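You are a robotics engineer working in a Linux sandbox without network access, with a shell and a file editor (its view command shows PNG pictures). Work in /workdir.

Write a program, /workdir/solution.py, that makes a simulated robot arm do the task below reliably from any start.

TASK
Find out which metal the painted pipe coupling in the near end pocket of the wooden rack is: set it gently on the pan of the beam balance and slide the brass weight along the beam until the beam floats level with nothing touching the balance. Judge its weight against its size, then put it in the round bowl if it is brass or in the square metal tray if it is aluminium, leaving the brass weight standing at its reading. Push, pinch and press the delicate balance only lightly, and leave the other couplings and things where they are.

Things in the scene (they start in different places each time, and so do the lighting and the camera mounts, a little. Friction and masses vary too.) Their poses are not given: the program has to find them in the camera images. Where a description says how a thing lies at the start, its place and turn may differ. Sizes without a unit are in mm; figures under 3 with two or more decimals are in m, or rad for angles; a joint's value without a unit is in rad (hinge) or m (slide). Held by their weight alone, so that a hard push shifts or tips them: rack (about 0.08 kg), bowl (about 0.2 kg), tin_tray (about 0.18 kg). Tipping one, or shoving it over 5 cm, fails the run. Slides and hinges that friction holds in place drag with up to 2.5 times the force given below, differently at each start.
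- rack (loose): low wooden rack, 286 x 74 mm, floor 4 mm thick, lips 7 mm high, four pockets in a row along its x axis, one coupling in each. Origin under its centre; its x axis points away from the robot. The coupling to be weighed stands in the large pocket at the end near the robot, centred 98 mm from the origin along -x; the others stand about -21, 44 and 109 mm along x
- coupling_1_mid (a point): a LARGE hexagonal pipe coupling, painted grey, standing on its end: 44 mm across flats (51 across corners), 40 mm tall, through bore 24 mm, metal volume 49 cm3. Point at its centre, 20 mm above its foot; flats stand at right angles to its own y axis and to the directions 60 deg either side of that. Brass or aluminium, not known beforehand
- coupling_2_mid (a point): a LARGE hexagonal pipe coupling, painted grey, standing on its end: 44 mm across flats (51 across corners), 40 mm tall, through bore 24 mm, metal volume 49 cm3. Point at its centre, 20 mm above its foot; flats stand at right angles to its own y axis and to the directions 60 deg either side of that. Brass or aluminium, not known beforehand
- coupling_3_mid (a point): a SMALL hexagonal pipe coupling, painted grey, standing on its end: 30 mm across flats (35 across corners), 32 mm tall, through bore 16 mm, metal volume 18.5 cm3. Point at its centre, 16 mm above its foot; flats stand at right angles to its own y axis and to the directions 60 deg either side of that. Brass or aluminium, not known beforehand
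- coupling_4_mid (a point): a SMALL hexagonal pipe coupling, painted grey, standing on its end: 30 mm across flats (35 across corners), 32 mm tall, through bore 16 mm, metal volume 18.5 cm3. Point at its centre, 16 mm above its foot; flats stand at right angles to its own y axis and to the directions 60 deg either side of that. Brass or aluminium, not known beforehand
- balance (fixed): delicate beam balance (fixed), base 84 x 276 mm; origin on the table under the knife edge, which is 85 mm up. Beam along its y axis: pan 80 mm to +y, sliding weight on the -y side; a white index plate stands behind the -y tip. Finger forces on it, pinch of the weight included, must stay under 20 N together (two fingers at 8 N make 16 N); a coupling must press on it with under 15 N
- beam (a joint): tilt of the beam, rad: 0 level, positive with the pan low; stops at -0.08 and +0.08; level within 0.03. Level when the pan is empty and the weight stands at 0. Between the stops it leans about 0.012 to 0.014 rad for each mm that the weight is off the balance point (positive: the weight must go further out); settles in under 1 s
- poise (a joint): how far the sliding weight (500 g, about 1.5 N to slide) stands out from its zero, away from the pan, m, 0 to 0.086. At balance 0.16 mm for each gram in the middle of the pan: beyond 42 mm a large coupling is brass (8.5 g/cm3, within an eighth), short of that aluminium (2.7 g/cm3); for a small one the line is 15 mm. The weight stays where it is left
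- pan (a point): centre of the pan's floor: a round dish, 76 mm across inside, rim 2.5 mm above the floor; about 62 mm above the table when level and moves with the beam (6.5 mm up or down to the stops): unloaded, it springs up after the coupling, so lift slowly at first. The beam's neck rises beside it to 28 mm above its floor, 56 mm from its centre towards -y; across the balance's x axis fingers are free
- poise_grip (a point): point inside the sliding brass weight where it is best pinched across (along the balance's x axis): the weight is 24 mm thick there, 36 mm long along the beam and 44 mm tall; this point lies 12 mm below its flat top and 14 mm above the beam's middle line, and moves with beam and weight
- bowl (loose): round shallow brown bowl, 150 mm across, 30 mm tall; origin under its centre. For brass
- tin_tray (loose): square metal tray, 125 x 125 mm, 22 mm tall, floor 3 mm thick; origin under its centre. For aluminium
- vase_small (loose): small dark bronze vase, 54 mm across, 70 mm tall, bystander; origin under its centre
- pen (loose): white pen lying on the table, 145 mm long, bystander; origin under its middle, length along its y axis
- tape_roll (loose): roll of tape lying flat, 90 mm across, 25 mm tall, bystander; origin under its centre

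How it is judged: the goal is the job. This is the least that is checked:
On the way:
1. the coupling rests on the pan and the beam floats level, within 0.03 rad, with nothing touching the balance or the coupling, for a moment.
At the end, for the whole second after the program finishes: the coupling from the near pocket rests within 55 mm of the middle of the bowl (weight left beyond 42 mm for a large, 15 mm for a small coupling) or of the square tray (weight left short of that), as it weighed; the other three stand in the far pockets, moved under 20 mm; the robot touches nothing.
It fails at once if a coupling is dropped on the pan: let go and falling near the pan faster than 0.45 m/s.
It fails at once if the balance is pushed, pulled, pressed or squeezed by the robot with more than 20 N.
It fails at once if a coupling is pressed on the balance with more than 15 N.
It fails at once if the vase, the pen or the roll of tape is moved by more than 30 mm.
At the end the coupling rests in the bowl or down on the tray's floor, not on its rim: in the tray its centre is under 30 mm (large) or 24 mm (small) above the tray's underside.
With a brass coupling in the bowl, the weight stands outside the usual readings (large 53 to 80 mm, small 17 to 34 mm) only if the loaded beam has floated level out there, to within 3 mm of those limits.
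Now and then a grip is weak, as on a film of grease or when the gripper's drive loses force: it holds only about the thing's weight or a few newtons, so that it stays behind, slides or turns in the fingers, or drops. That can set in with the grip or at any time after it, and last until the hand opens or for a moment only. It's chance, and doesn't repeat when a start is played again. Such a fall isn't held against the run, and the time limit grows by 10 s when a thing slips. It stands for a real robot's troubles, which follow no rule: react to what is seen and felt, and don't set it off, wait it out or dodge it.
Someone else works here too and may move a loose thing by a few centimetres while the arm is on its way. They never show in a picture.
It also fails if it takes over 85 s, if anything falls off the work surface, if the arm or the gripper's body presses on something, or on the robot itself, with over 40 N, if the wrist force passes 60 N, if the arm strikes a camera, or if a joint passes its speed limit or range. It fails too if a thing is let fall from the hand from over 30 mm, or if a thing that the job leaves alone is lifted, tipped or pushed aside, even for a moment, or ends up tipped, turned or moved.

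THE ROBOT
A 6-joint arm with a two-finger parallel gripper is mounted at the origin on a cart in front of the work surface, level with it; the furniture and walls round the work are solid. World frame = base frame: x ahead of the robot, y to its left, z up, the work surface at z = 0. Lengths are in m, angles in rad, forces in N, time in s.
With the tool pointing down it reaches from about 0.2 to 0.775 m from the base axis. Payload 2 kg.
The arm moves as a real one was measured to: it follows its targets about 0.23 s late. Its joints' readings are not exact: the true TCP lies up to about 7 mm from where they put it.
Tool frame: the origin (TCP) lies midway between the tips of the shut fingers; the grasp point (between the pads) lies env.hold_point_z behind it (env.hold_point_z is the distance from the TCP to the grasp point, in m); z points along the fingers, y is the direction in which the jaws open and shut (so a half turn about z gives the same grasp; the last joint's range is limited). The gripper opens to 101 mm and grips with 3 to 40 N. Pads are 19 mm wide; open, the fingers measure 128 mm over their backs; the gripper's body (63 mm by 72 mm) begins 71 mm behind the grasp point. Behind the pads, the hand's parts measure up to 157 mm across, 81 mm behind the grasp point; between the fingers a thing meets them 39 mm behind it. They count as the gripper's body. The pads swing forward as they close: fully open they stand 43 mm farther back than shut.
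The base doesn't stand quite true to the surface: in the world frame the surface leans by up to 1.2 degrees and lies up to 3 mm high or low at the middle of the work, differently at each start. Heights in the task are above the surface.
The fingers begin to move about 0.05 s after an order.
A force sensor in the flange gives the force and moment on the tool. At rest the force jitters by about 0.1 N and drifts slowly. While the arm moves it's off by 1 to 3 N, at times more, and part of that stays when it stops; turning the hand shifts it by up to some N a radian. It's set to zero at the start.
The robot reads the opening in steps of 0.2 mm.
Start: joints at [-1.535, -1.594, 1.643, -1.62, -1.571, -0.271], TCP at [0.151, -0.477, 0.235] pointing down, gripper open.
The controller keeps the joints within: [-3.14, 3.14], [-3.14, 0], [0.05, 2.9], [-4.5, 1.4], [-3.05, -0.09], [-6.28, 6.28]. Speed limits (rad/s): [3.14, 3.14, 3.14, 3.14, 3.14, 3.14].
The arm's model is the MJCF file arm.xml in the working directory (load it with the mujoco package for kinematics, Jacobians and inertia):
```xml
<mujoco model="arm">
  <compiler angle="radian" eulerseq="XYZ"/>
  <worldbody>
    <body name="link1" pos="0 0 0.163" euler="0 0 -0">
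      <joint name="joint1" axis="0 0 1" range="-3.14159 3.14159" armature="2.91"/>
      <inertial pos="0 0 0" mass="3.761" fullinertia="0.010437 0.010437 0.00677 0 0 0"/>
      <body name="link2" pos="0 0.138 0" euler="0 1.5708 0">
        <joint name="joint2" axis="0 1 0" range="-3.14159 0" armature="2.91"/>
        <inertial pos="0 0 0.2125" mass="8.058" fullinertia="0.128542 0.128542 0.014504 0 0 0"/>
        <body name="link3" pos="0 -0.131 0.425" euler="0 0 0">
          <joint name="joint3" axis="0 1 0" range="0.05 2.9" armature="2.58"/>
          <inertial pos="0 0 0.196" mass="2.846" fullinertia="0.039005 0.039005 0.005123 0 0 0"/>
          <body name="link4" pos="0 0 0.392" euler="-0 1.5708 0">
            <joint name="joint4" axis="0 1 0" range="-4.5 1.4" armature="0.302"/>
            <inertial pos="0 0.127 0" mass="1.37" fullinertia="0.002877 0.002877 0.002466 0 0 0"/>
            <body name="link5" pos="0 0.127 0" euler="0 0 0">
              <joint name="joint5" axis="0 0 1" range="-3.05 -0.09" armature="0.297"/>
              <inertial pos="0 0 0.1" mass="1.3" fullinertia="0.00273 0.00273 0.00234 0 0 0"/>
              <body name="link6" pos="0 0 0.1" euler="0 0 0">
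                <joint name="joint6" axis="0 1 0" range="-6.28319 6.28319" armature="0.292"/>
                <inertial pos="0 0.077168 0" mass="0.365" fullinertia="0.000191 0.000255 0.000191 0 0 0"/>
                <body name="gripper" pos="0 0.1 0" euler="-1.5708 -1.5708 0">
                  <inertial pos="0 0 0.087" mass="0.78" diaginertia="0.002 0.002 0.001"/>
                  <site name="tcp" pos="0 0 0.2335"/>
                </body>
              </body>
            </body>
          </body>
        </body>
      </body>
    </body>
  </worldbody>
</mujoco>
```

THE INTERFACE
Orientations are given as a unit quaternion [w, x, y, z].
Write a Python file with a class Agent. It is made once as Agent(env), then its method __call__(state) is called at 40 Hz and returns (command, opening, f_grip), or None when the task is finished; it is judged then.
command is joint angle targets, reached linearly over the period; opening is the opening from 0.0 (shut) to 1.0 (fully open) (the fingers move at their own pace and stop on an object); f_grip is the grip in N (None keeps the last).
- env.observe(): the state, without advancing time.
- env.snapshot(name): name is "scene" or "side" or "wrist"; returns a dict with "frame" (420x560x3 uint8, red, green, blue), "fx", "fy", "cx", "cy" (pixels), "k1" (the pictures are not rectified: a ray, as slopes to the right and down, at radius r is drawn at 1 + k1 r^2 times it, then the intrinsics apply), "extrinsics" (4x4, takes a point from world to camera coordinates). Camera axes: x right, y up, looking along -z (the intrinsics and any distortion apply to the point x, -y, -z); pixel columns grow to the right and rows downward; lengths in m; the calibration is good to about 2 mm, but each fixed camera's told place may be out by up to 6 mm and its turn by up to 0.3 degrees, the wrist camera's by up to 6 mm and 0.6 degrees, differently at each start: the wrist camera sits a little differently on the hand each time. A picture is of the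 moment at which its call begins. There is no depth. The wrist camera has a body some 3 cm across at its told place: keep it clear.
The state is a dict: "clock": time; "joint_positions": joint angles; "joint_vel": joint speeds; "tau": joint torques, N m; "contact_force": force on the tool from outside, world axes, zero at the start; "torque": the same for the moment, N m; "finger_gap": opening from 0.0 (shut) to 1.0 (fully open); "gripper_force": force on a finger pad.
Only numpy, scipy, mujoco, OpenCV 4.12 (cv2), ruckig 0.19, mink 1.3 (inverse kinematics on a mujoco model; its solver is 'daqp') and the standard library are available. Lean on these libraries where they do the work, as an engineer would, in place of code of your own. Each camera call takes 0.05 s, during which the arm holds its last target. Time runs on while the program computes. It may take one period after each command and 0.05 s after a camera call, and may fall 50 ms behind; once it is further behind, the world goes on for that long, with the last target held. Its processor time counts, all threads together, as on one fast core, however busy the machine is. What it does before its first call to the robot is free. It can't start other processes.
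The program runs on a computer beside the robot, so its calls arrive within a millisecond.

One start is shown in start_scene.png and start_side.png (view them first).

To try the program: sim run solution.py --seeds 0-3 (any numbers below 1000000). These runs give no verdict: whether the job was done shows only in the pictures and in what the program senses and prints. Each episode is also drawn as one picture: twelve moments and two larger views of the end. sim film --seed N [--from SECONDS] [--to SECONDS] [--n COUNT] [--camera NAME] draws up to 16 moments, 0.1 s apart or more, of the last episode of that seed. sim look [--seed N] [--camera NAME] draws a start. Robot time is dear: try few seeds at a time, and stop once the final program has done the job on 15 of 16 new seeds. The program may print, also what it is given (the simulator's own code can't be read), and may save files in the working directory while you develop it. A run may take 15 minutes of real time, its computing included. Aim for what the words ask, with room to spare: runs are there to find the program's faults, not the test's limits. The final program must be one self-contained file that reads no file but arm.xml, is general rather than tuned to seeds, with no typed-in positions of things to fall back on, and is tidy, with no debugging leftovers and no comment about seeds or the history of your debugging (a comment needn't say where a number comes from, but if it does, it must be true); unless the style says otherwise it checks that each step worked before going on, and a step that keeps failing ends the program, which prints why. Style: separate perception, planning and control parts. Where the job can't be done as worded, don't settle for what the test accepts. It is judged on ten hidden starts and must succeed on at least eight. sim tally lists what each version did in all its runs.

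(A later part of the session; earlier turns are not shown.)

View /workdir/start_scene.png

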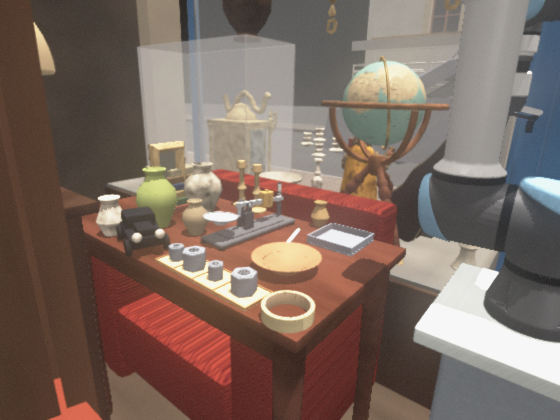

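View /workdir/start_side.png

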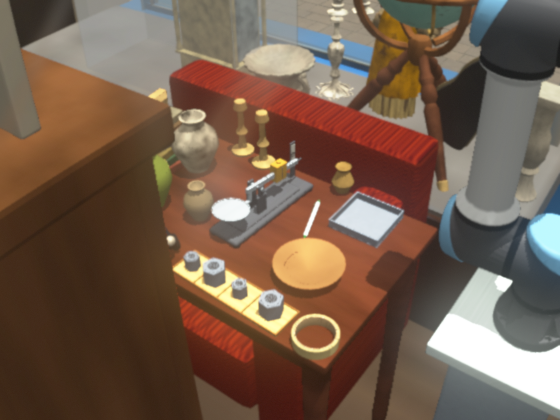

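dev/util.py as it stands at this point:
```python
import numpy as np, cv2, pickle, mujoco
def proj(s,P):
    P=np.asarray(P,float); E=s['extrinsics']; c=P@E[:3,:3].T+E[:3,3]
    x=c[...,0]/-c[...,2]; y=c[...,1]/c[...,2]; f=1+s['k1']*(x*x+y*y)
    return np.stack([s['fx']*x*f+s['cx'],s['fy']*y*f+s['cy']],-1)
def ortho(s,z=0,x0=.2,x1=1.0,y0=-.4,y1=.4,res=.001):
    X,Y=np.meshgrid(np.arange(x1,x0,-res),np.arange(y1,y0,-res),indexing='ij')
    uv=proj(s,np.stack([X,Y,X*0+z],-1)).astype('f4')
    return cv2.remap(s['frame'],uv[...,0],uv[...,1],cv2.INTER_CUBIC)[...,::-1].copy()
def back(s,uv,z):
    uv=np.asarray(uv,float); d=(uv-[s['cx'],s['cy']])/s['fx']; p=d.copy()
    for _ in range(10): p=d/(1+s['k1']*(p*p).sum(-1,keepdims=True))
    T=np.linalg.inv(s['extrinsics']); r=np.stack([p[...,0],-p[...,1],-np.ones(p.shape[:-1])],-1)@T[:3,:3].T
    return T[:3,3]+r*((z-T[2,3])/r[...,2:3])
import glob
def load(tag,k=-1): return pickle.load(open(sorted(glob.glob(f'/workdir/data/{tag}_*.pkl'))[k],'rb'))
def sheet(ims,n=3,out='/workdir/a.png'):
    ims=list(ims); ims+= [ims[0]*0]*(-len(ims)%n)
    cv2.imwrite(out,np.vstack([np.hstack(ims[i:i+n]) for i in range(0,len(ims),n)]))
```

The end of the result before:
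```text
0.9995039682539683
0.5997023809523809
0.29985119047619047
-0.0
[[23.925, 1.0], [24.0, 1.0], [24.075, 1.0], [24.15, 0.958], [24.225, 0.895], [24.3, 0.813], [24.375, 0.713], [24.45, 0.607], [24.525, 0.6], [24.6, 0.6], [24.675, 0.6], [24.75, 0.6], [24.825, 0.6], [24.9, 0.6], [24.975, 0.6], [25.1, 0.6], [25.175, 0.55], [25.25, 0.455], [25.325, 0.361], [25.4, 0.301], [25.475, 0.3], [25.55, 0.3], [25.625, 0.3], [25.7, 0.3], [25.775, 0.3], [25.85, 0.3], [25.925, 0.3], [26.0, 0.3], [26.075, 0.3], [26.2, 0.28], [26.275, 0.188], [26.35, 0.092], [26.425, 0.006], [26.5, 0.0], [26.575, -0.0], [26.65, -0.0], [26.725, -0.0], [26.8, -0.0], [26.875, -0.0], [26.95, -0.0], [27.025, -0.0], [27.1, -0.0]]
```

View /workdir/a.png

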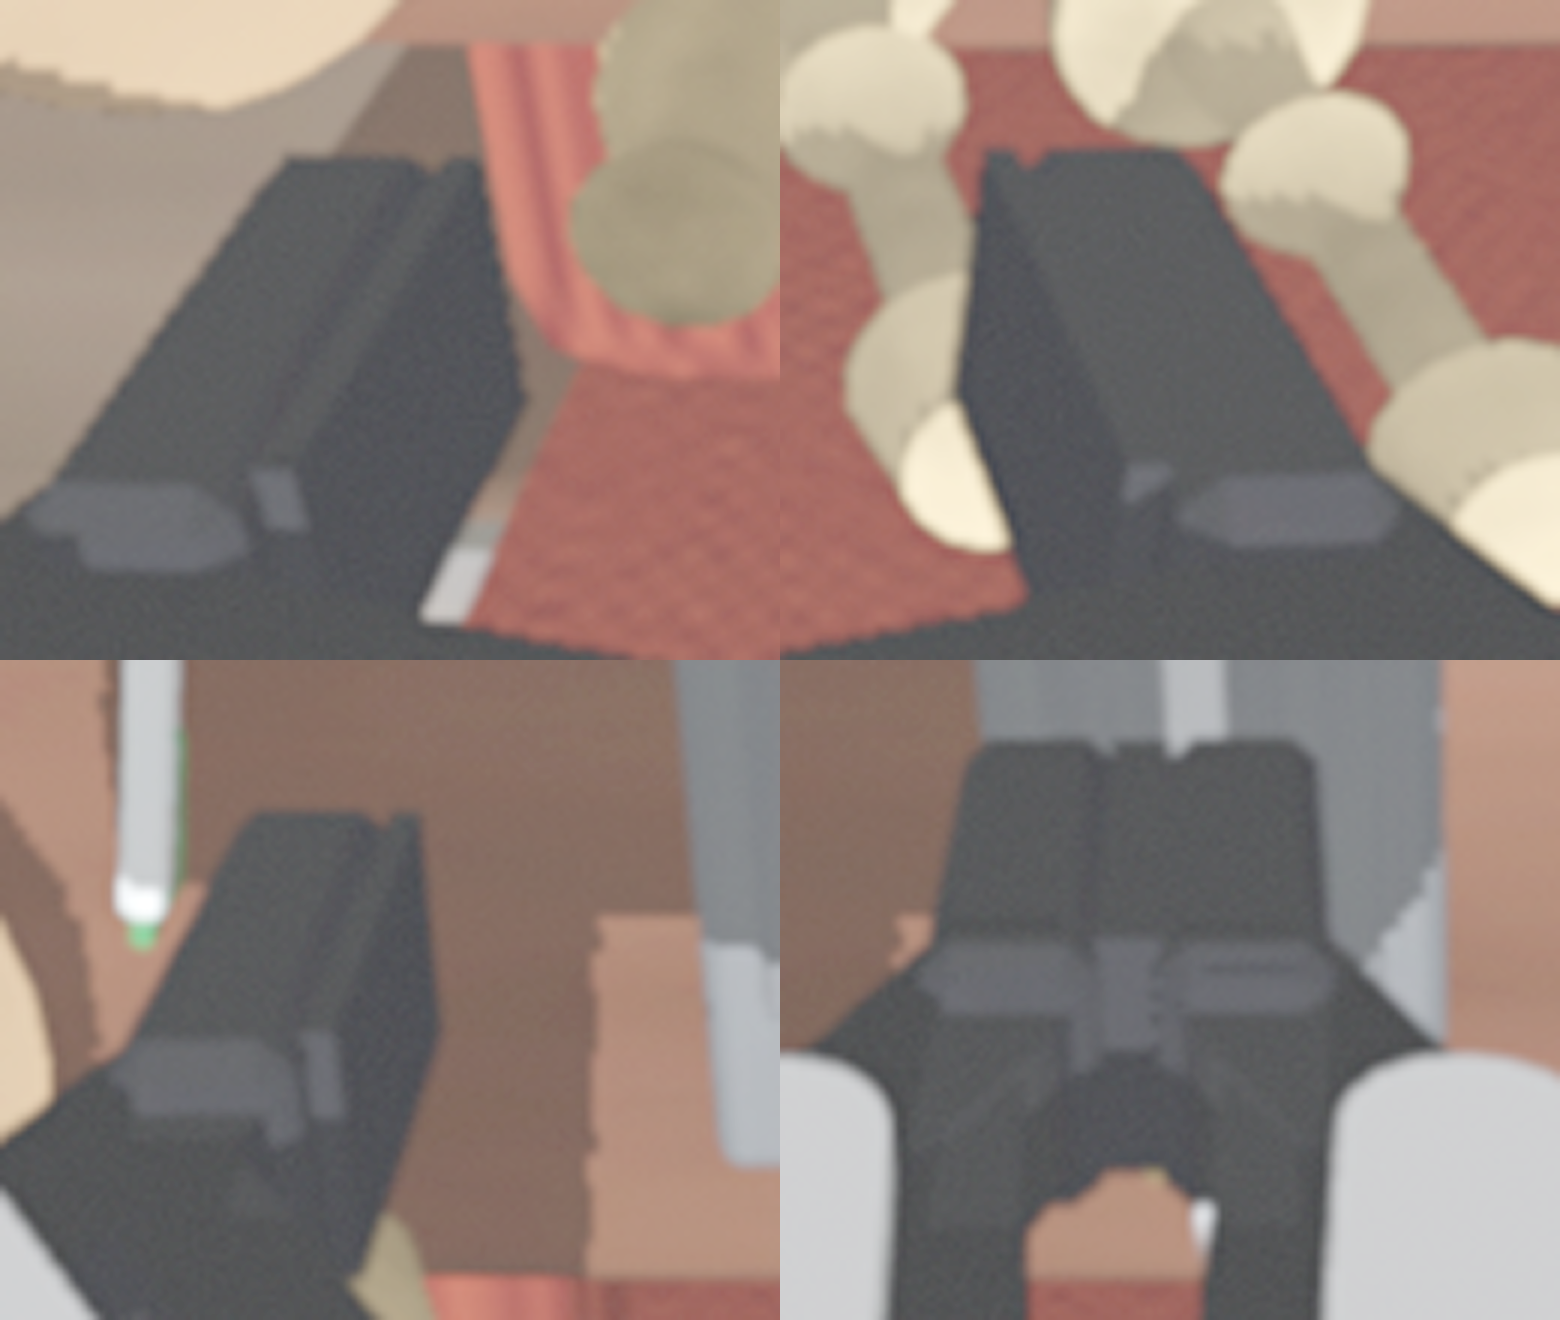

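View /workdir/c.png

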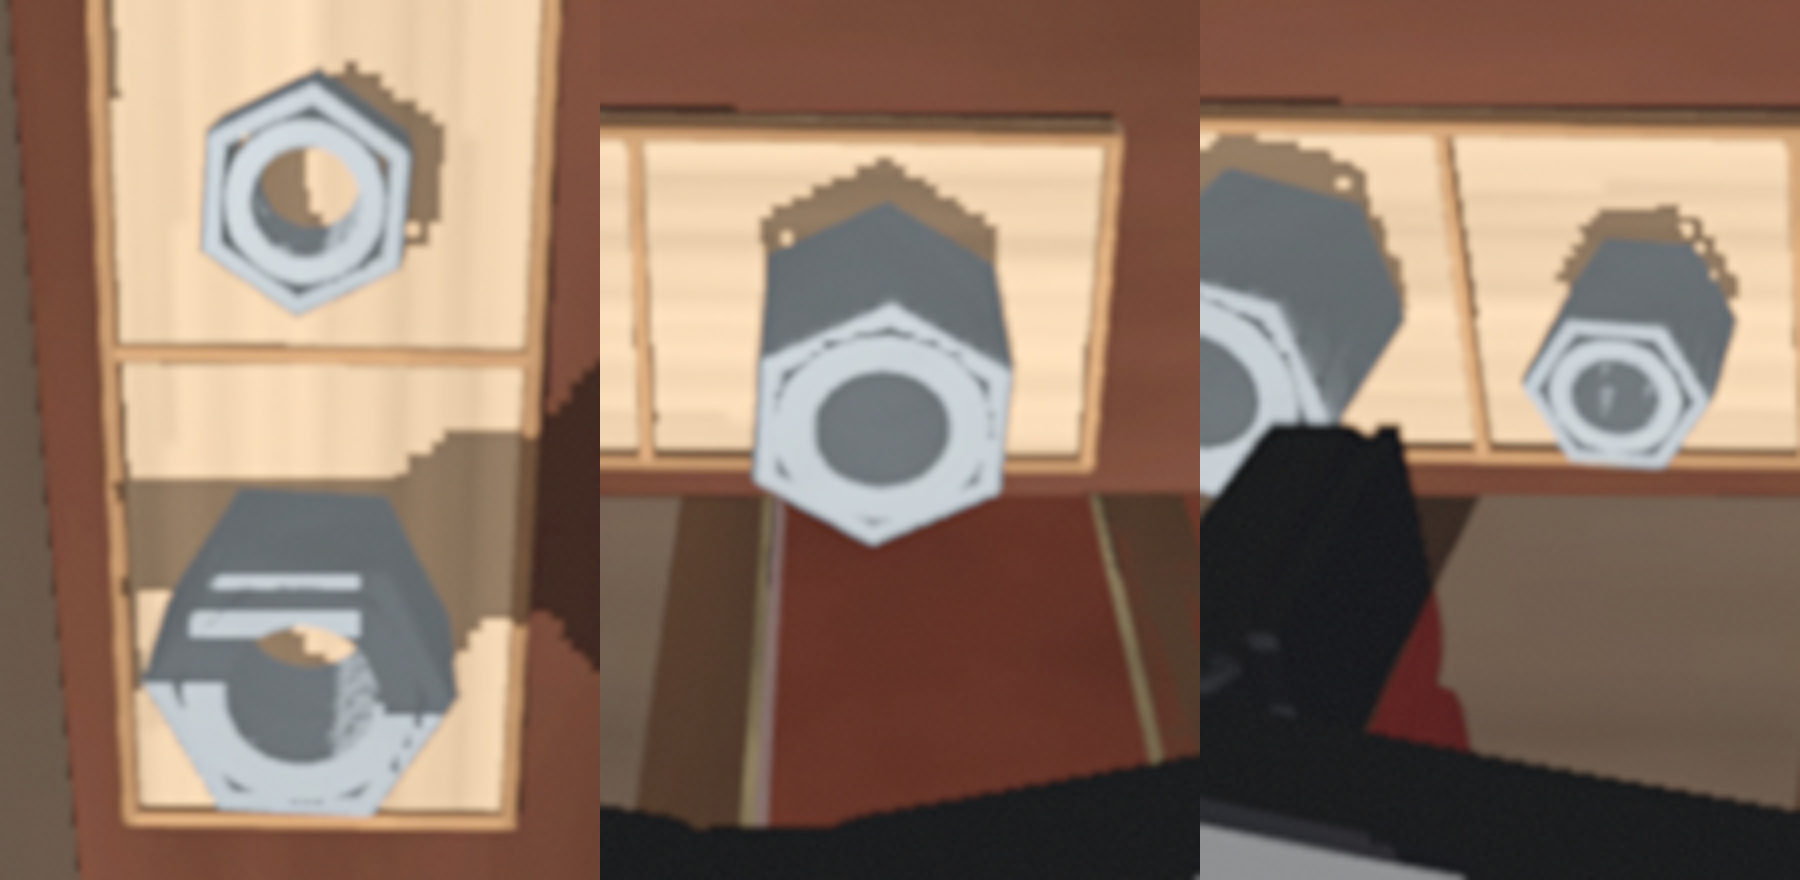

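```bash
cd /workdir/dev; cat > core.py <<'E'
import itertools
from dataclasses import dataclass
import cv2, numpy as np
from scipy.optimize import approx_fprime
from scipy.spatial.transform import Rotation
MM=1e-3
def frame(shift=(0,0,0), turn=(0,0,0)):
    T=np.eye(4); T[:3,:3]=cv2.Rodrigues(np.array(turn,float))[0]; T[:3,3]=shift; return T
def place(T,P): return P@T[:3,:3].T+T[:3,3]
def box(x,y,z): return MM*np.array(list(itertools.product(x,y,z)),float)
def prism(r,zs,n,y=0):
    a=np.arange(n)*2*np.pi/n
    return MM*np.vstack([np.c_[r*np.cos(a),y+r*np.sin(a),np.full(n,z)] for z in zs])
@dataclass
class Solid:
    points: np.ndarray
    cue: str=None
    weight: float=1.
CUES={
 'grey': lambda r,g,b: 3*np.minimum(b/r,1.05),
 'brass': lambda r,g,b: 3*((g-b)-.5*abs(r-g))/np.maximum(r,g),
 'wood': lambda r,g,b: 6*np.minimum(g/r,.85)-3*np.maximum(b/r-.75,0),
 'light': lambda r,g,b: 2*np.log(b),
 'dark': lambda r,g,b: -np.log(np.minimum(np.maximum(r,b),70)),
}
class View:
    def __init__(s,shot,hand,gap):
        s.image=shot['frame'].astype('f4'); s.f=np.array([shot['fx'],shot['fy']]); s.c=np.array([shot['cx'],shot['cy']]); s.k1=shot['k1']
        s.told=np.linalg.inv(shot['extrinsics']); s.hand=hand; s.gap=gap
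    def project(s,P,mount):
        T=s.told@frame(mount[:3],mount[3:]); c=(P-T[:3,3])@T[:3,:3]
        xy=c[...,:2]/c[...,2:]*[-1,1]
        return xy*(1+s.k1*np.minimum((xy**2).sum(-1,keepdims=True),1.5))*s.f+s.c
    def sample(s,uv):
        uv=uv.astype('f4'); return cv2.remap(s.image,uv[...,0],uv[...,1],cv2.INTER_CUBIC,borderMode=cv2.BORDER_REPLICATE)
def cue(name,rgb): return CUES[name](*np.moveaxis(np.maximum(rgb,0)+8,-1,0))
def outline(view,solids,mount,step=4):
    """returns for each solid idx arrays"""
    hidden=np.ones((420,560),'u1'); hidden[3:-3,3:-3]=0
    out=[]; base=0
    for so in solids:
        uv=view.project(so.points,mount)
        h=cv2.convexHull(uv.astype('f4'),returnPoints=False).ravel()
        if so.cue:
            a,b=h,np.roll(h,-1); d=uv[b]-uv[a]; L=np.linalg.norm(d,axis=1); ends=np.cumsum(L)
            s=np.arange(step/2,ends[-1],step); k=np.searchsorted(ends,s); t=1-(ends[k]-s)/L[k]
            P=so.points[a[k]]*(1-t[:,None])+so.points[b[k]]*t[:,None]; px=view.project(P,mount)
            n=np.c_[-d[k,1],d[k,0]]/L[k,None]
            ij=np.clip(px.round().astype(int),0,[559,419]); ok=hidden[ij[:,1],ij[:,0]]==0
            if ok.any(): out.append((so,base+a[k][ok],base+b[k][ok],t[ok,None],px[ok],n[ok]))
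        poly=uv[h].round().astype('i4'); cv2.fillConvexPoly(hidden,poly,1); cv2.polylines(hidden,[poly],True,1,5)
        base+=len(so.points)
    return out
def find_edges(view,px,n,name,reach):
    s=np.arange(-reach-2,reach+2.01,.5)
    rgb=view.sample(px[:,None]+s[:,None]*n[:,None]); c=cue(name,rgb)
    g=np.linalg.norm(rgb[:,2:]-rgb[:,:-2],axis=-1)
    lo,mid,hi=g[:,2:-4],g[:,3:-3],g[:,4:-2]
    con=np.tanh(c[:,8:]-c[:,:-8])
    score=con*((mid>=lo)&(mid>hi)&(mid>4))*(1-.5*(s[4:-4]/reach)**2)
    r=np.arange(len(px)); k=score.argmax(1); lo,mid,hi=lo[r,k],mid[r,k],hi[r,k]
    off=s[4:-4][k]+.25*(hi-lo)/np.maximum(2*mid-lo-hi,1e-6)
    return np.where(score[r,k]>.15,off,np.nan)
def fit(views,model,prior,reaches=(8,5,3,2,2),start=None,verbose=False):
    """prior: name -> (mean, sigma)"""
    names=list(prior); mean=np.hstack([prior[k][0] for k in names]).astype(float)
    sig=np.hstack([np.broadcast_to(prior[k][1],np.shape(prior[k][0])) for k in names]); free=sig>0
    cuts=np.cumsum([np.size(prior[k][0]) for k in names])[:-1]
    def unpack(z):
        x=mean.copy(); x[free]+=z*sig[free]
        return {k:(v if np.ndim(prior[k][0]) else v[0]) for k,v in zip(names,np.split(x,cuts))}
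    z=np.zeros(free.sum())
    for reach in reaches:
        p=unpack(z); M=[];off=[];w=[];tags=[]
        for i,v in enumerate(views):
            o=outline(v,model(v,p,i),p['mount']+p.get('v%d'%i,0))
            M.append([np.concatenate([e[j] for e in o]) for j in (1,2,3,5)])
            for so,a,b,t,px,n in o:
                off.append(find_edges(v,px,n,so.cue,reach)); w.append(np.full(len(px),so.weight)); tags.append((i,so.cue,px,n,off[-1]))
        def pos(z):
            p=unpack(z); r=[]
            for i,(v,(a,b,t,n)) in enumerate(zip(views,M)):
                P=np.vstack([s.points for s in model(v,p,i)]); r.append((v.project(P[a]*(1-t)+P[b]*t,p['mount']+p.get('v%d'%i,0))*n).sum(1))
            return np.concatenate(r)
        off=np.concatenate(off); ok=np.isfinite(off); J=approx_fprime(z,pos,1e-3)[ok]; e=off[ok]; w=np.concatenate(w)[ok]
        dz=np.zeros_like(z)
        for sc in np.geomspace(reach,max(.4,reach/6),6):
            W=w/(1+((e-J@dz)/sc)**2)**2
            H=J.T@(W[:,None]*J)+np.eye(len(z)); dz=np.linalg.solve(H,J.T@(W*e)-z)
        z=z+dz
    sd=unpack(np.sqrt(np.diag(np.linalg.inv(H)))); m=unpack(z*0)
    return unpack(z),{k:sd[k]-m[k] for k in m},tags
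def draw(views,tags,k=3):
    ims=[cv2.resize(v.image.astype('u1')[...,::-1],None,fx=k,fy=k,interpolation=cv2.INTER_CUBIC) for v in views]
    for i,c,px,n,off in tags:
        for p,o in zip(px,off):
            cv2.circle(ims[i],tuple(((p+.5)*k-.5).round().astype(int)),1,(0,255,0) if abs(o)<.7 else (0,0,255),-1)
    return ims
E
cat > g1.py <<'E'
from util import *
from core import *
import time
np.set_printoptions(precision=4,suppress=True,linewidth=150)
def slab(x,y0,y1,z0,z1,r):
    return np.vstack([box((-x,x),(y0+r,y1-r),(z0+r,z1-r)),box((-x+r,x-r),(y0,y1),(z0+r,z1-r)),box((-x+r,x-r),(y0+r,y1-r),(z0,z1)),box((-x+.42*r,x-.42*r),(y0+.42*r,y1-.42*r),(z0+.42*r,z1-.42*r))])
def fingers(v,F):
    h=v.gap*500; back=55*(np.cos(.058)-np.sqrt(1-(np.sin(.058)+h/55)**2))*F[3]-F[4]
    o=[Solid(place(v.hand,box((-40,F[5]),(-90,90),(-120,-back-22))))]
    for s in (-1,1): o.append(Solid(place(v.hand,box((-F[0],F[0]),(s*(h+F[2]),s*(h+F[1])),(-back-30,-back))),'dark',2))
    return o
def model(v,p,i):
    B=frame(p['pos'],[*p['lean'],0])@frame(turn=(0,0,p['yaw'])); T=B@frame((0,0,.085),(-p['tilt'],0,0))
    g=p['beam']; b=p['base']; q=p['pz']; s=-36-p['poise']*1e3; pan=p['pan']
    return fingers(v,p['F'])+[Solid(place(T,slab(q[0],s-q[1],s+q[1],q[2],26,q[3])),'brass'),
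      Solid(place(B,box((-22,22),(-8,8),(78,92)))),
      Solid(place(T,box((-g[0],g[0]),(g[1],g[2]),(g[3],))),'light'),
      Solid(place(T,prism(pan[0],(pan[1],-20.5),32,80)),'light'),
      Solid(place(B,box((-16,16),(-10,10),(20,85)))),
      Solid(place(B,slab(b[0],b[1],b[2],b[3],b[4],b[5])),'grey')]
def mk(s): return View(s,s['tcp'],s['state']['finger_gap']*.1008)
if __name__=='__main__':
    S,L=load('e1'); V=[mk(S[i]) for i in (2,3,7,8,9,10,11,12,13,14,15,16,17)]
    pr=dict(mount=(np.zeros(6),[.004]*3+[.007]*3),pos=([.65,.008,0],.01),lean=([0,0],.015),yaw=(0.,.1),tilt=(-.08,0),poise=(.043,.01),
      F=([9.5,13.5,0,1,0,9.5],0),beam=([4,-142,28,5],0),base=([42,-158,118,2,12,3],0),pz=([12,18,-18,2],0),pan=([40,-25],0))
    t=time.time();p,sd,tags=fit(V,model,pr,(15,12,8,5,3));print(time.time()-t)
    for k in p: print(k,p[k],sd[k])
    for k in ('pos','yaw','poise'): pr[k]=(p[k],pr[k][1])
    pr['F']=(pr['F'][0],[.3,1,.3,.05,.3,0]);pr['beam']=(pr['beam'][0],[1,5,5,2]);pr['base']=(pr['base'][0],[1,10,10,3,5,2]);pr['pz']=(pr['pz'][0],[1,1,2,1]);pr['pan']=(pr['pan'][0],[2,2])
    p,sd,tags=fit(V,model,pr,(15,12,10,8,5,3,2,2))
    for k in p: print(k,p[k],sd[k])
    I=draw(V,tags,2); sheet([I[i] for i in (3,4,8,10)],2)
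E
python g1.py
```

View /workdir/a.png

```text
0.3916637897491455
mount [-0.0023  0.006  -0.0012 -0.0027 -0.0071 -0.0058] [0.0001 0.0001 0.0001 0.0004 0.0003 0.0005]
pos [0.6523 0.0053 0.0057] [0.0001 0.0002 0.0003]
lean [-0.0021 -0.0079] [0.0023 0.0009]
yaw 0.033978429495944686 0.0007661977470571736
tilt -0.08 0.0
poise 0.02689459106546166 0.0005938375009447786
F [ 9.5 13.5  0.   1.   0.   9.5] [0. 0. 0. 0. 0. 0.]
beam [   4. -142.   28.    5.] [0. 0. 0. 0.]
base [  42. -158.  118.    2.   12.    3.] [0. 0. 0. 0. 0. 0.]
pz [ 12.  18. -18.   2.] [0. 0. 0. 0.]
pan [ 40. -25.] [0. 0.]
mount [-0.0022  0.0045 -0.001   0.0001 -0.0067 -0.0064] [0.0001 0.0004 0.0003 0.0009 0.0003 0.0003]
pos [0.6523 0.0047 0.0046] [0.     0.0003 0.0006]
lean [ 0.0063 -0.0063] [0.0026 0.0009]
yaw 0.03367181341490613 0.0006233055272141588
tilt -0.08 0.0
poise 0.02499880950764464 0.001775042182605071
F [ 9.2755 12.8602  0.2892  1.0317 -0.1202  9.5   ] [0.2474 0.1106 0.0867 0.0043 0.2631 0.    ]
beam [   4.2019 -127.6327   26.9374    4.9295] [0.0632 0.4544 0.7788 0.5988]
base [  41.9974 -162.4323  154.1289    6.6242   16.8727    5.3056] [0.1024 0.4847 0.3754 1.143  1.0223 0.5255]
pz [ 11.8341  18.0184 -18.6319   2.0207] [0.1291 0.9951 1.1348 0.6255]
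pan [ 39.0014 -25.4201] [0.1866 1.3812]
```

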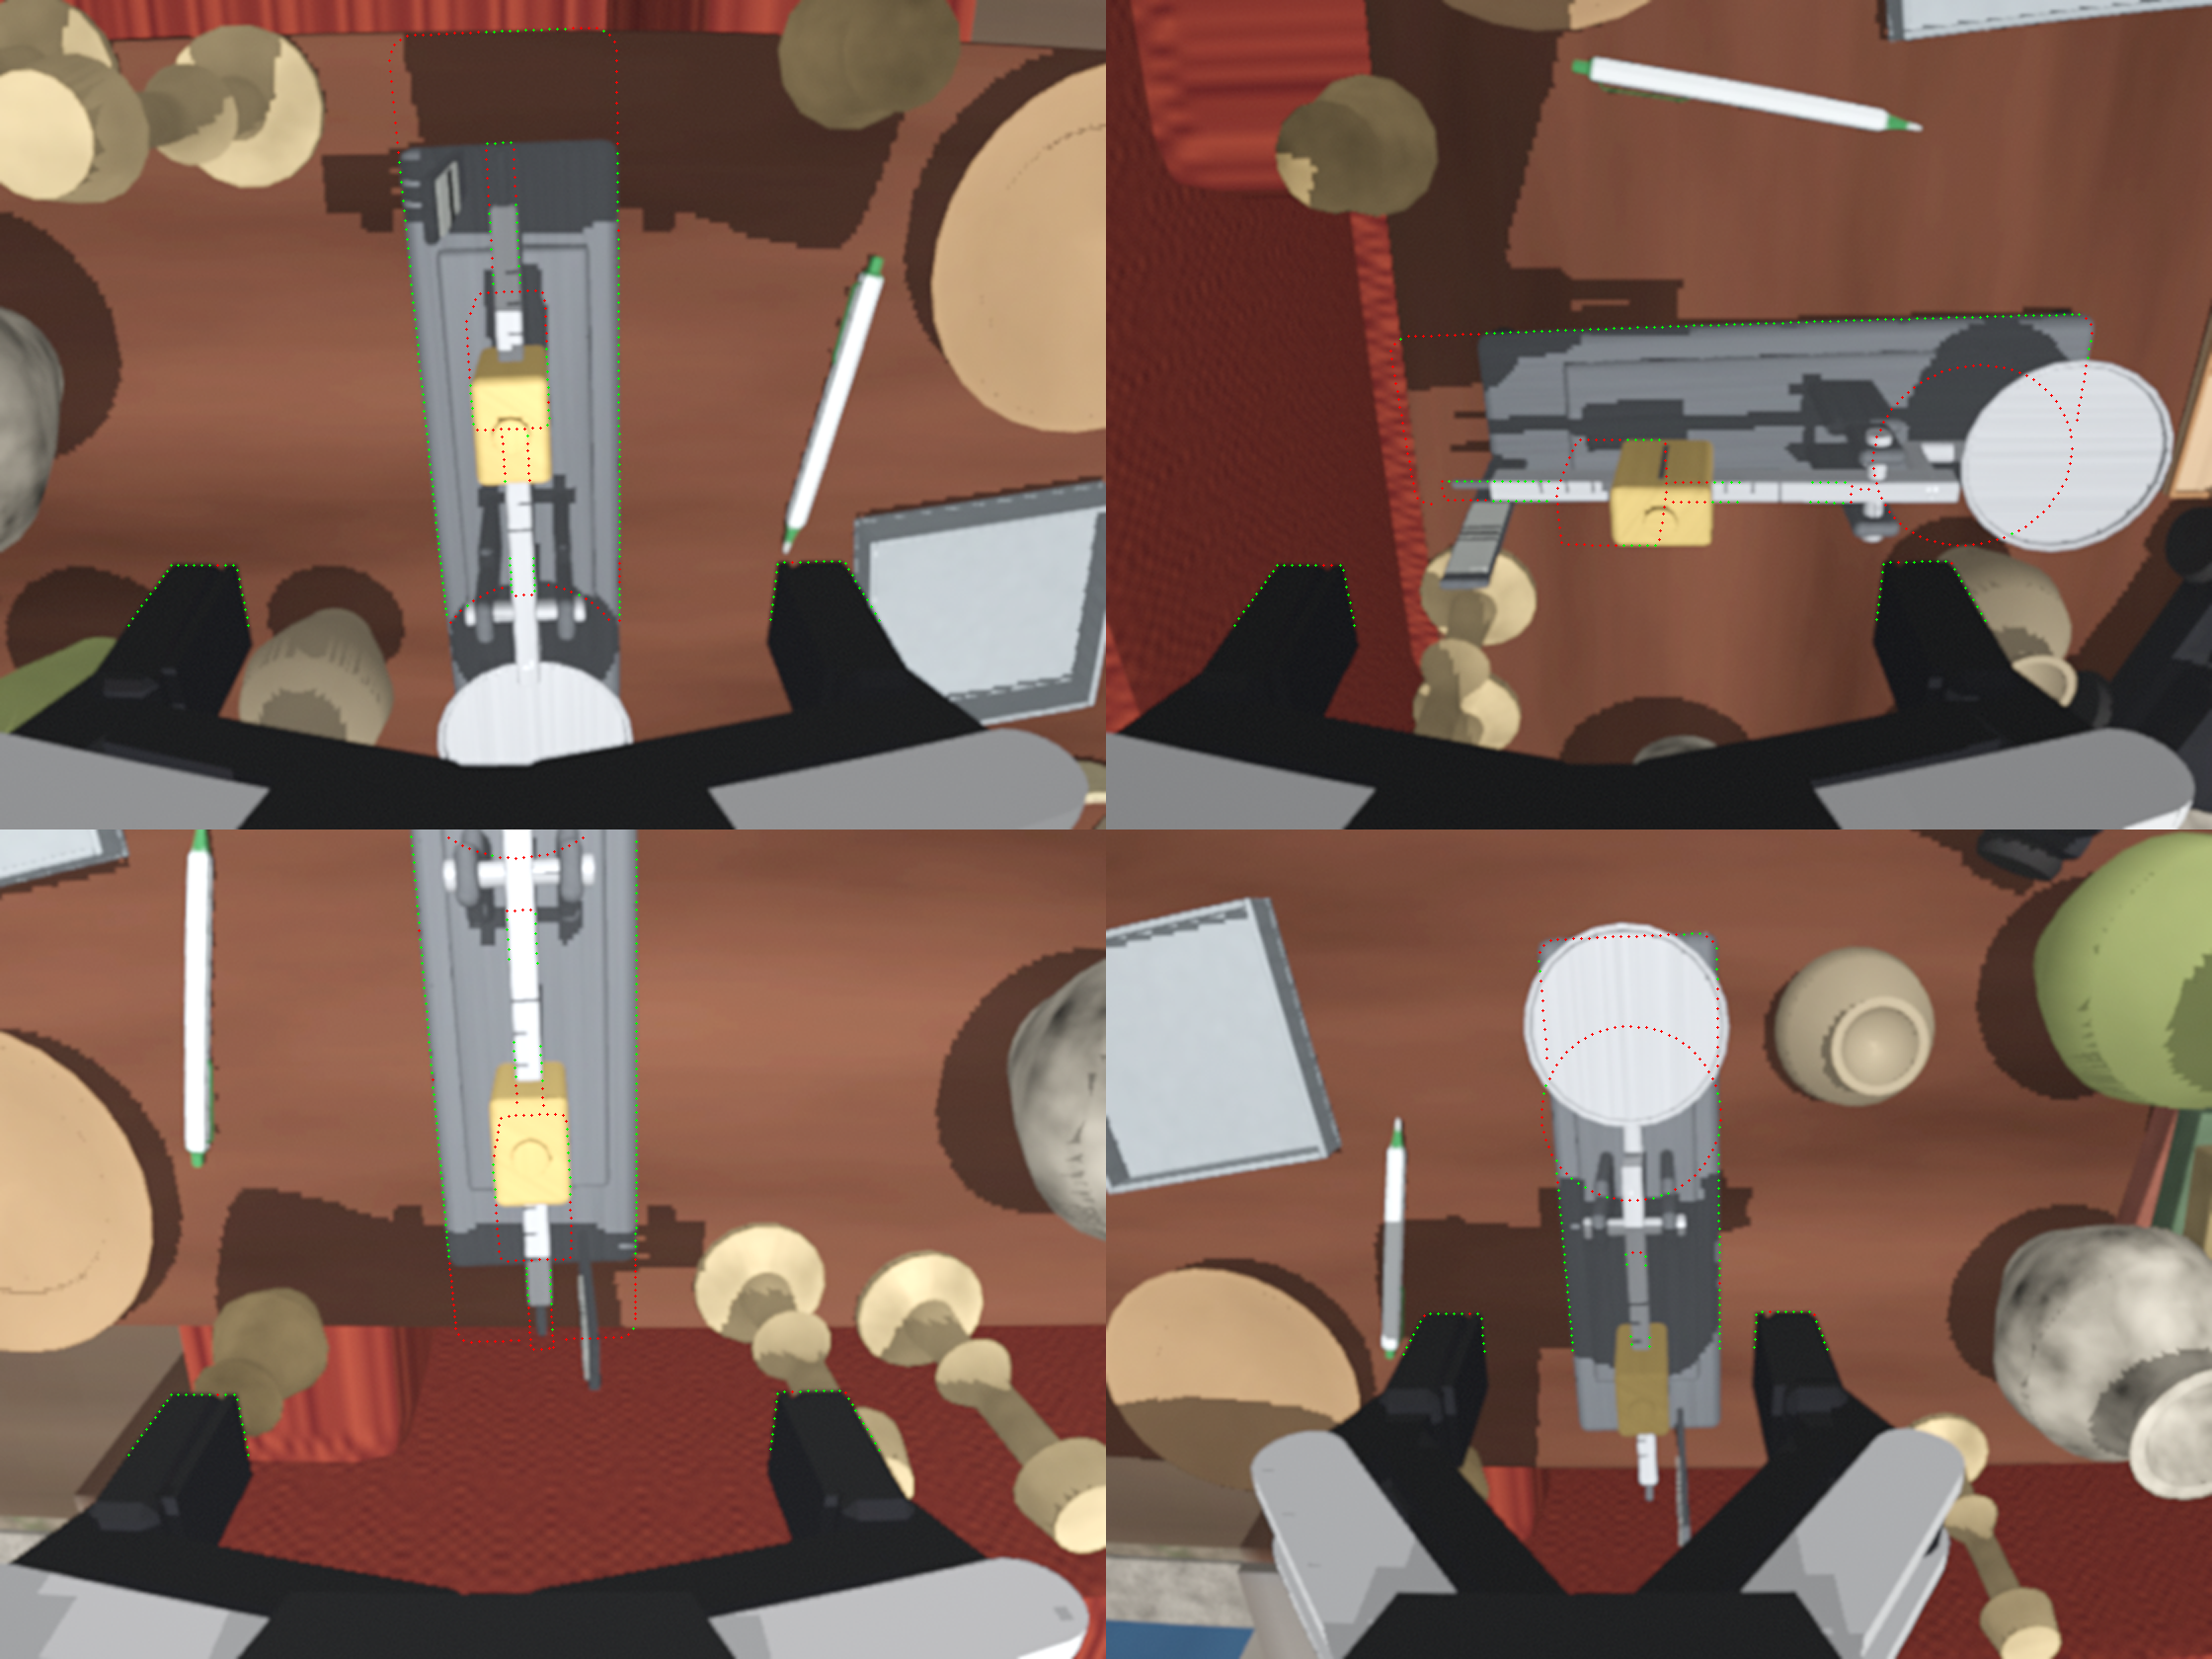

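```bash
cd /workdir/dev; sed -i 's/\[.65,.008,0\]/[.651,.041,0.004]/; s/yaw=(0.,.1)/yaw=(0.03,.1)/; s/\[42,-158,118,2,12,3\]/[42,-158,118,4,14,4]/' g1.py; python g1.py
```

View /workdir/a.png

```text
0.3681526184082031
mount [-0.0023  0.0059 -0.0013 -0.0028 -0.0071 -0.0066] [0.0001 0.0001 0.0001 0.0003 0.0003 0.0003]
pos [0.6511 0.0401 0.0065] [0.     0.0001 0.0002]
lean [ 0.0022 -0.007 ] [0.0013 0.0007]
yaw 0.03347627266294712 0.0005066823088299803
tilt -0.08 0.0
poise 0.04135477270145568 0.00015419700896601024
F [ 9.5 13.5  0.   1.   0.   9.5] [0. 0. 0. 0. 0. 0.]
beam [   4. -142.   28.    5.] [0. 0. 0. 0.]
base [  42. -158.  118.    4.   14.    4.] [0. 0. 0. 0. 0. 0.]
pz [ 12.  18. -18.   2.] [0. 0. 0. 0.]
pan [ 40. -25.] [0. 0.]
mount [-0.0022  0.0042 -0.0007  0.0007 -0.0067 -0.0064] [0.0001 0.0003 0.0003 0.0007 0.0002 0.0003]
pos [0.651  0.0423 0.0072] [0.     0.0001 0.0004]
lean [ 0.0036 -0.006 ] [0.0016 0.0007]
yaw 0.03366658036404976 0.00040526554708801565
tilt -0.08 0.0
poise 0.04345280328044636 0.00014991814788914426
F [ 9.0921 12.9278  0.3414  1.0338 -0.2086  9.5   ] [0.1983 0.1034 0.0827 0.004  0.2558 0.    ]
beam [   4.2006 -146.4475   30.0325    5.6701] [0.0443 0.3339 0.2547 0.3248]
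base [  41.8238 -160.2743  116.225     4.3392   15.6149    4.3165] [0.0677 0.2192 0.2534 0.5774 0.6021 0.3789]
pz [ 11.7281  17.6879 -18.2307   1.8054] [0.0768 0.1395 0.6605 0.3404]
pan [ 42.2828 -22.1577] [0.0652 0.5187]
```

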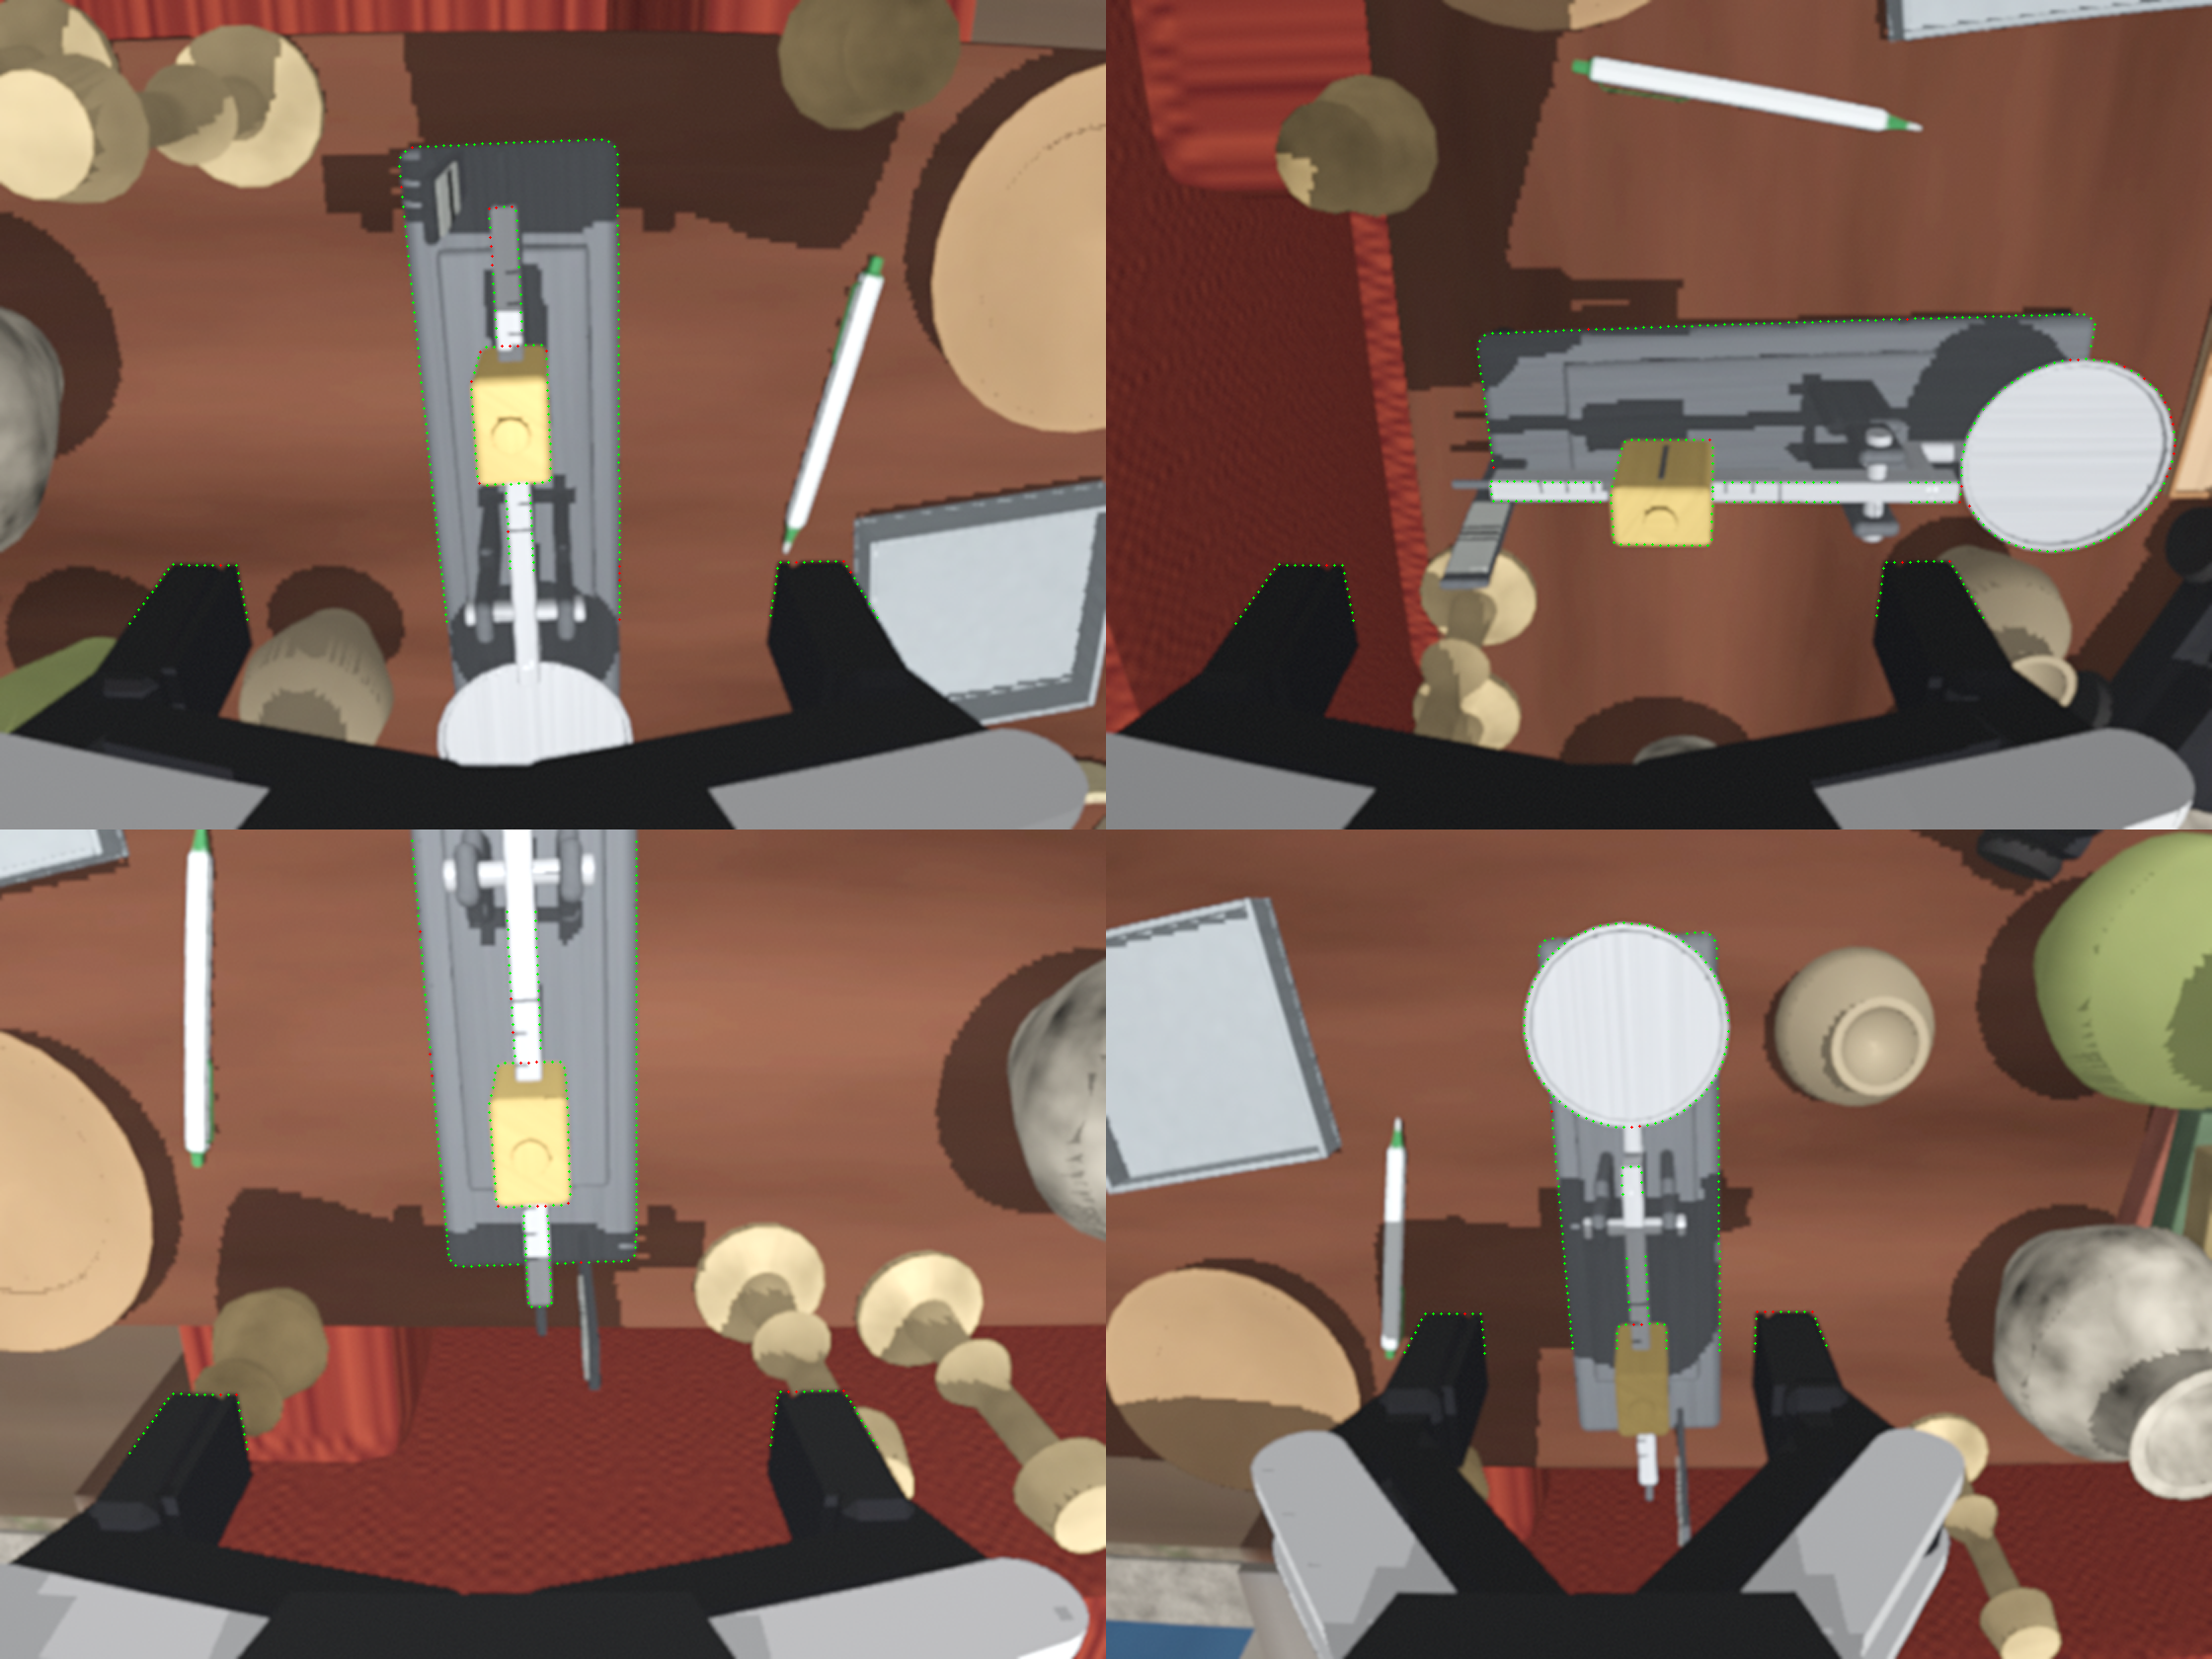

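```bash
cd /workdir/dev; cat > g2.py <<'E'
from g1 import *
from scipy.optimize import least_squares
S,L=load('e1')
m=np.array([-0.0022,0.0042,-0.0007,0.0007,-0.0067,-0.0064]); B=frame([0.651,0.0423,0.0072],[.0036,-.006,0])@frame(turn=(0,0,.03367)); T=B@frame((0,0,.085),(.08,0,0))
def tri(obs,F):
    r=least_squares(lambda x:np.concatenate([mk(S[i]).project(place(F,x[None]),m)[0]-uv for i,uv in obs]),np.zeros(3)); return r.x*1e3,r.fun
c=lambda x,y,x0,y0:np.array([(x+.5)/4-.5+x0,(y+.5)/4-.5+y0])
print('zero tick',tri([(9,c(765,438,150,140)),(8,c(293,874,190,50)),(13,c(824-560,346,200,0))],T))
print('tick1',tri([(9,c(710,428,150,140)),(8,c(303,820,190,50)),(13,c(813-560,412,200,0))],T))
print('axle end -x',tri([(9,c(965,322,150,140)),(8,c(415,1040,190,50)),(13,c(670-560,90,200,0))],B))
print('plate top',tri([(9,c(80,625,150,140)),(13,c(965-560,1132,200,0))],B))
print('candle top',tri([(8,(16,64)),(13,(1607-1120,330))],np.eye(4)),tri([(12,(947-560,340)),(15,(1022-560,404))],np.eye(4)))
print('candle top',tri([(12,(947-560,340)),(17,(406,1088-840)),(13,(1570-1120,325))],np.eye(4)))
I=[]
for i in (12,15,16,17):
    v=mk(S[i]); h=v.gap*500; back=1.034*55*(np.cos(.058)-np.sqrt(1-(np.sin(.058)+h/55)**2)); im=S[i]['frame'][...,::-1].copy()
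    for s in (-1,1):
        P=np.vstack([box((-10,10),(s*h,s*(h+14)),(-back-24,)),box((-15,15),(s*(h+32),),(-back-44,)),box((-15,15),(s*5,s*45),(-85,))])
        uv=v.project(place(v.hand,P),m); cv2.polylines(im,[cv2.convexHull(uv.astype('i4'))],True,(0,255,0))
    uv=v.project(place(v.hand,box((-30,15),(-45,45),(-78,-95))),m); cv2.polylines(im,[cv2.convexHull(uv.astype('i4'))],True,(0,255,255))
    I.append(im)
sheet(I,2)
E
python g2.py
```

View /workdir/a.png

```text
zero tick (array([ -0.0051, -36.3456,   5.9481]), array([ 0.1292,  0.0391, -0.0609, -0.0846, -0.0742,  0.0408]))
tick1 (array([ -2.1514, -46.3763,   5.835 ]), array([ 0.2072, -0.1413, -0.152 ,  0.0117, -0.0229,  0.1788]))
axle end -x (array([-20.6604,   0.1   ,  86.0182]), array([ 1.2236,  0.5294,  0.2007, -0.9188, -0.1112,  0.3528]))
plate top (array([  18.1501, -159.6102,  114.4359]), array([ 0.2309, -0.184 ,  0.1216,  0.2571]))
candle top (array([ 776.3388, -134.0017,  141.6207]), array([-20.2957,   2.0681, -26.3687,  -9.7951])) (array([ 846.1639, -262.3626,   28.9007]), array([ 40.9019,   8.4671, -43.7361,  -9.4697]))
candle top (array([ 1.5011e+08, -2.6750e+08, -3.6420e+08]), array([ 27.2627, -35.5946,   8.3711,  56.3022, -35.6171, -20.6963]))
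```

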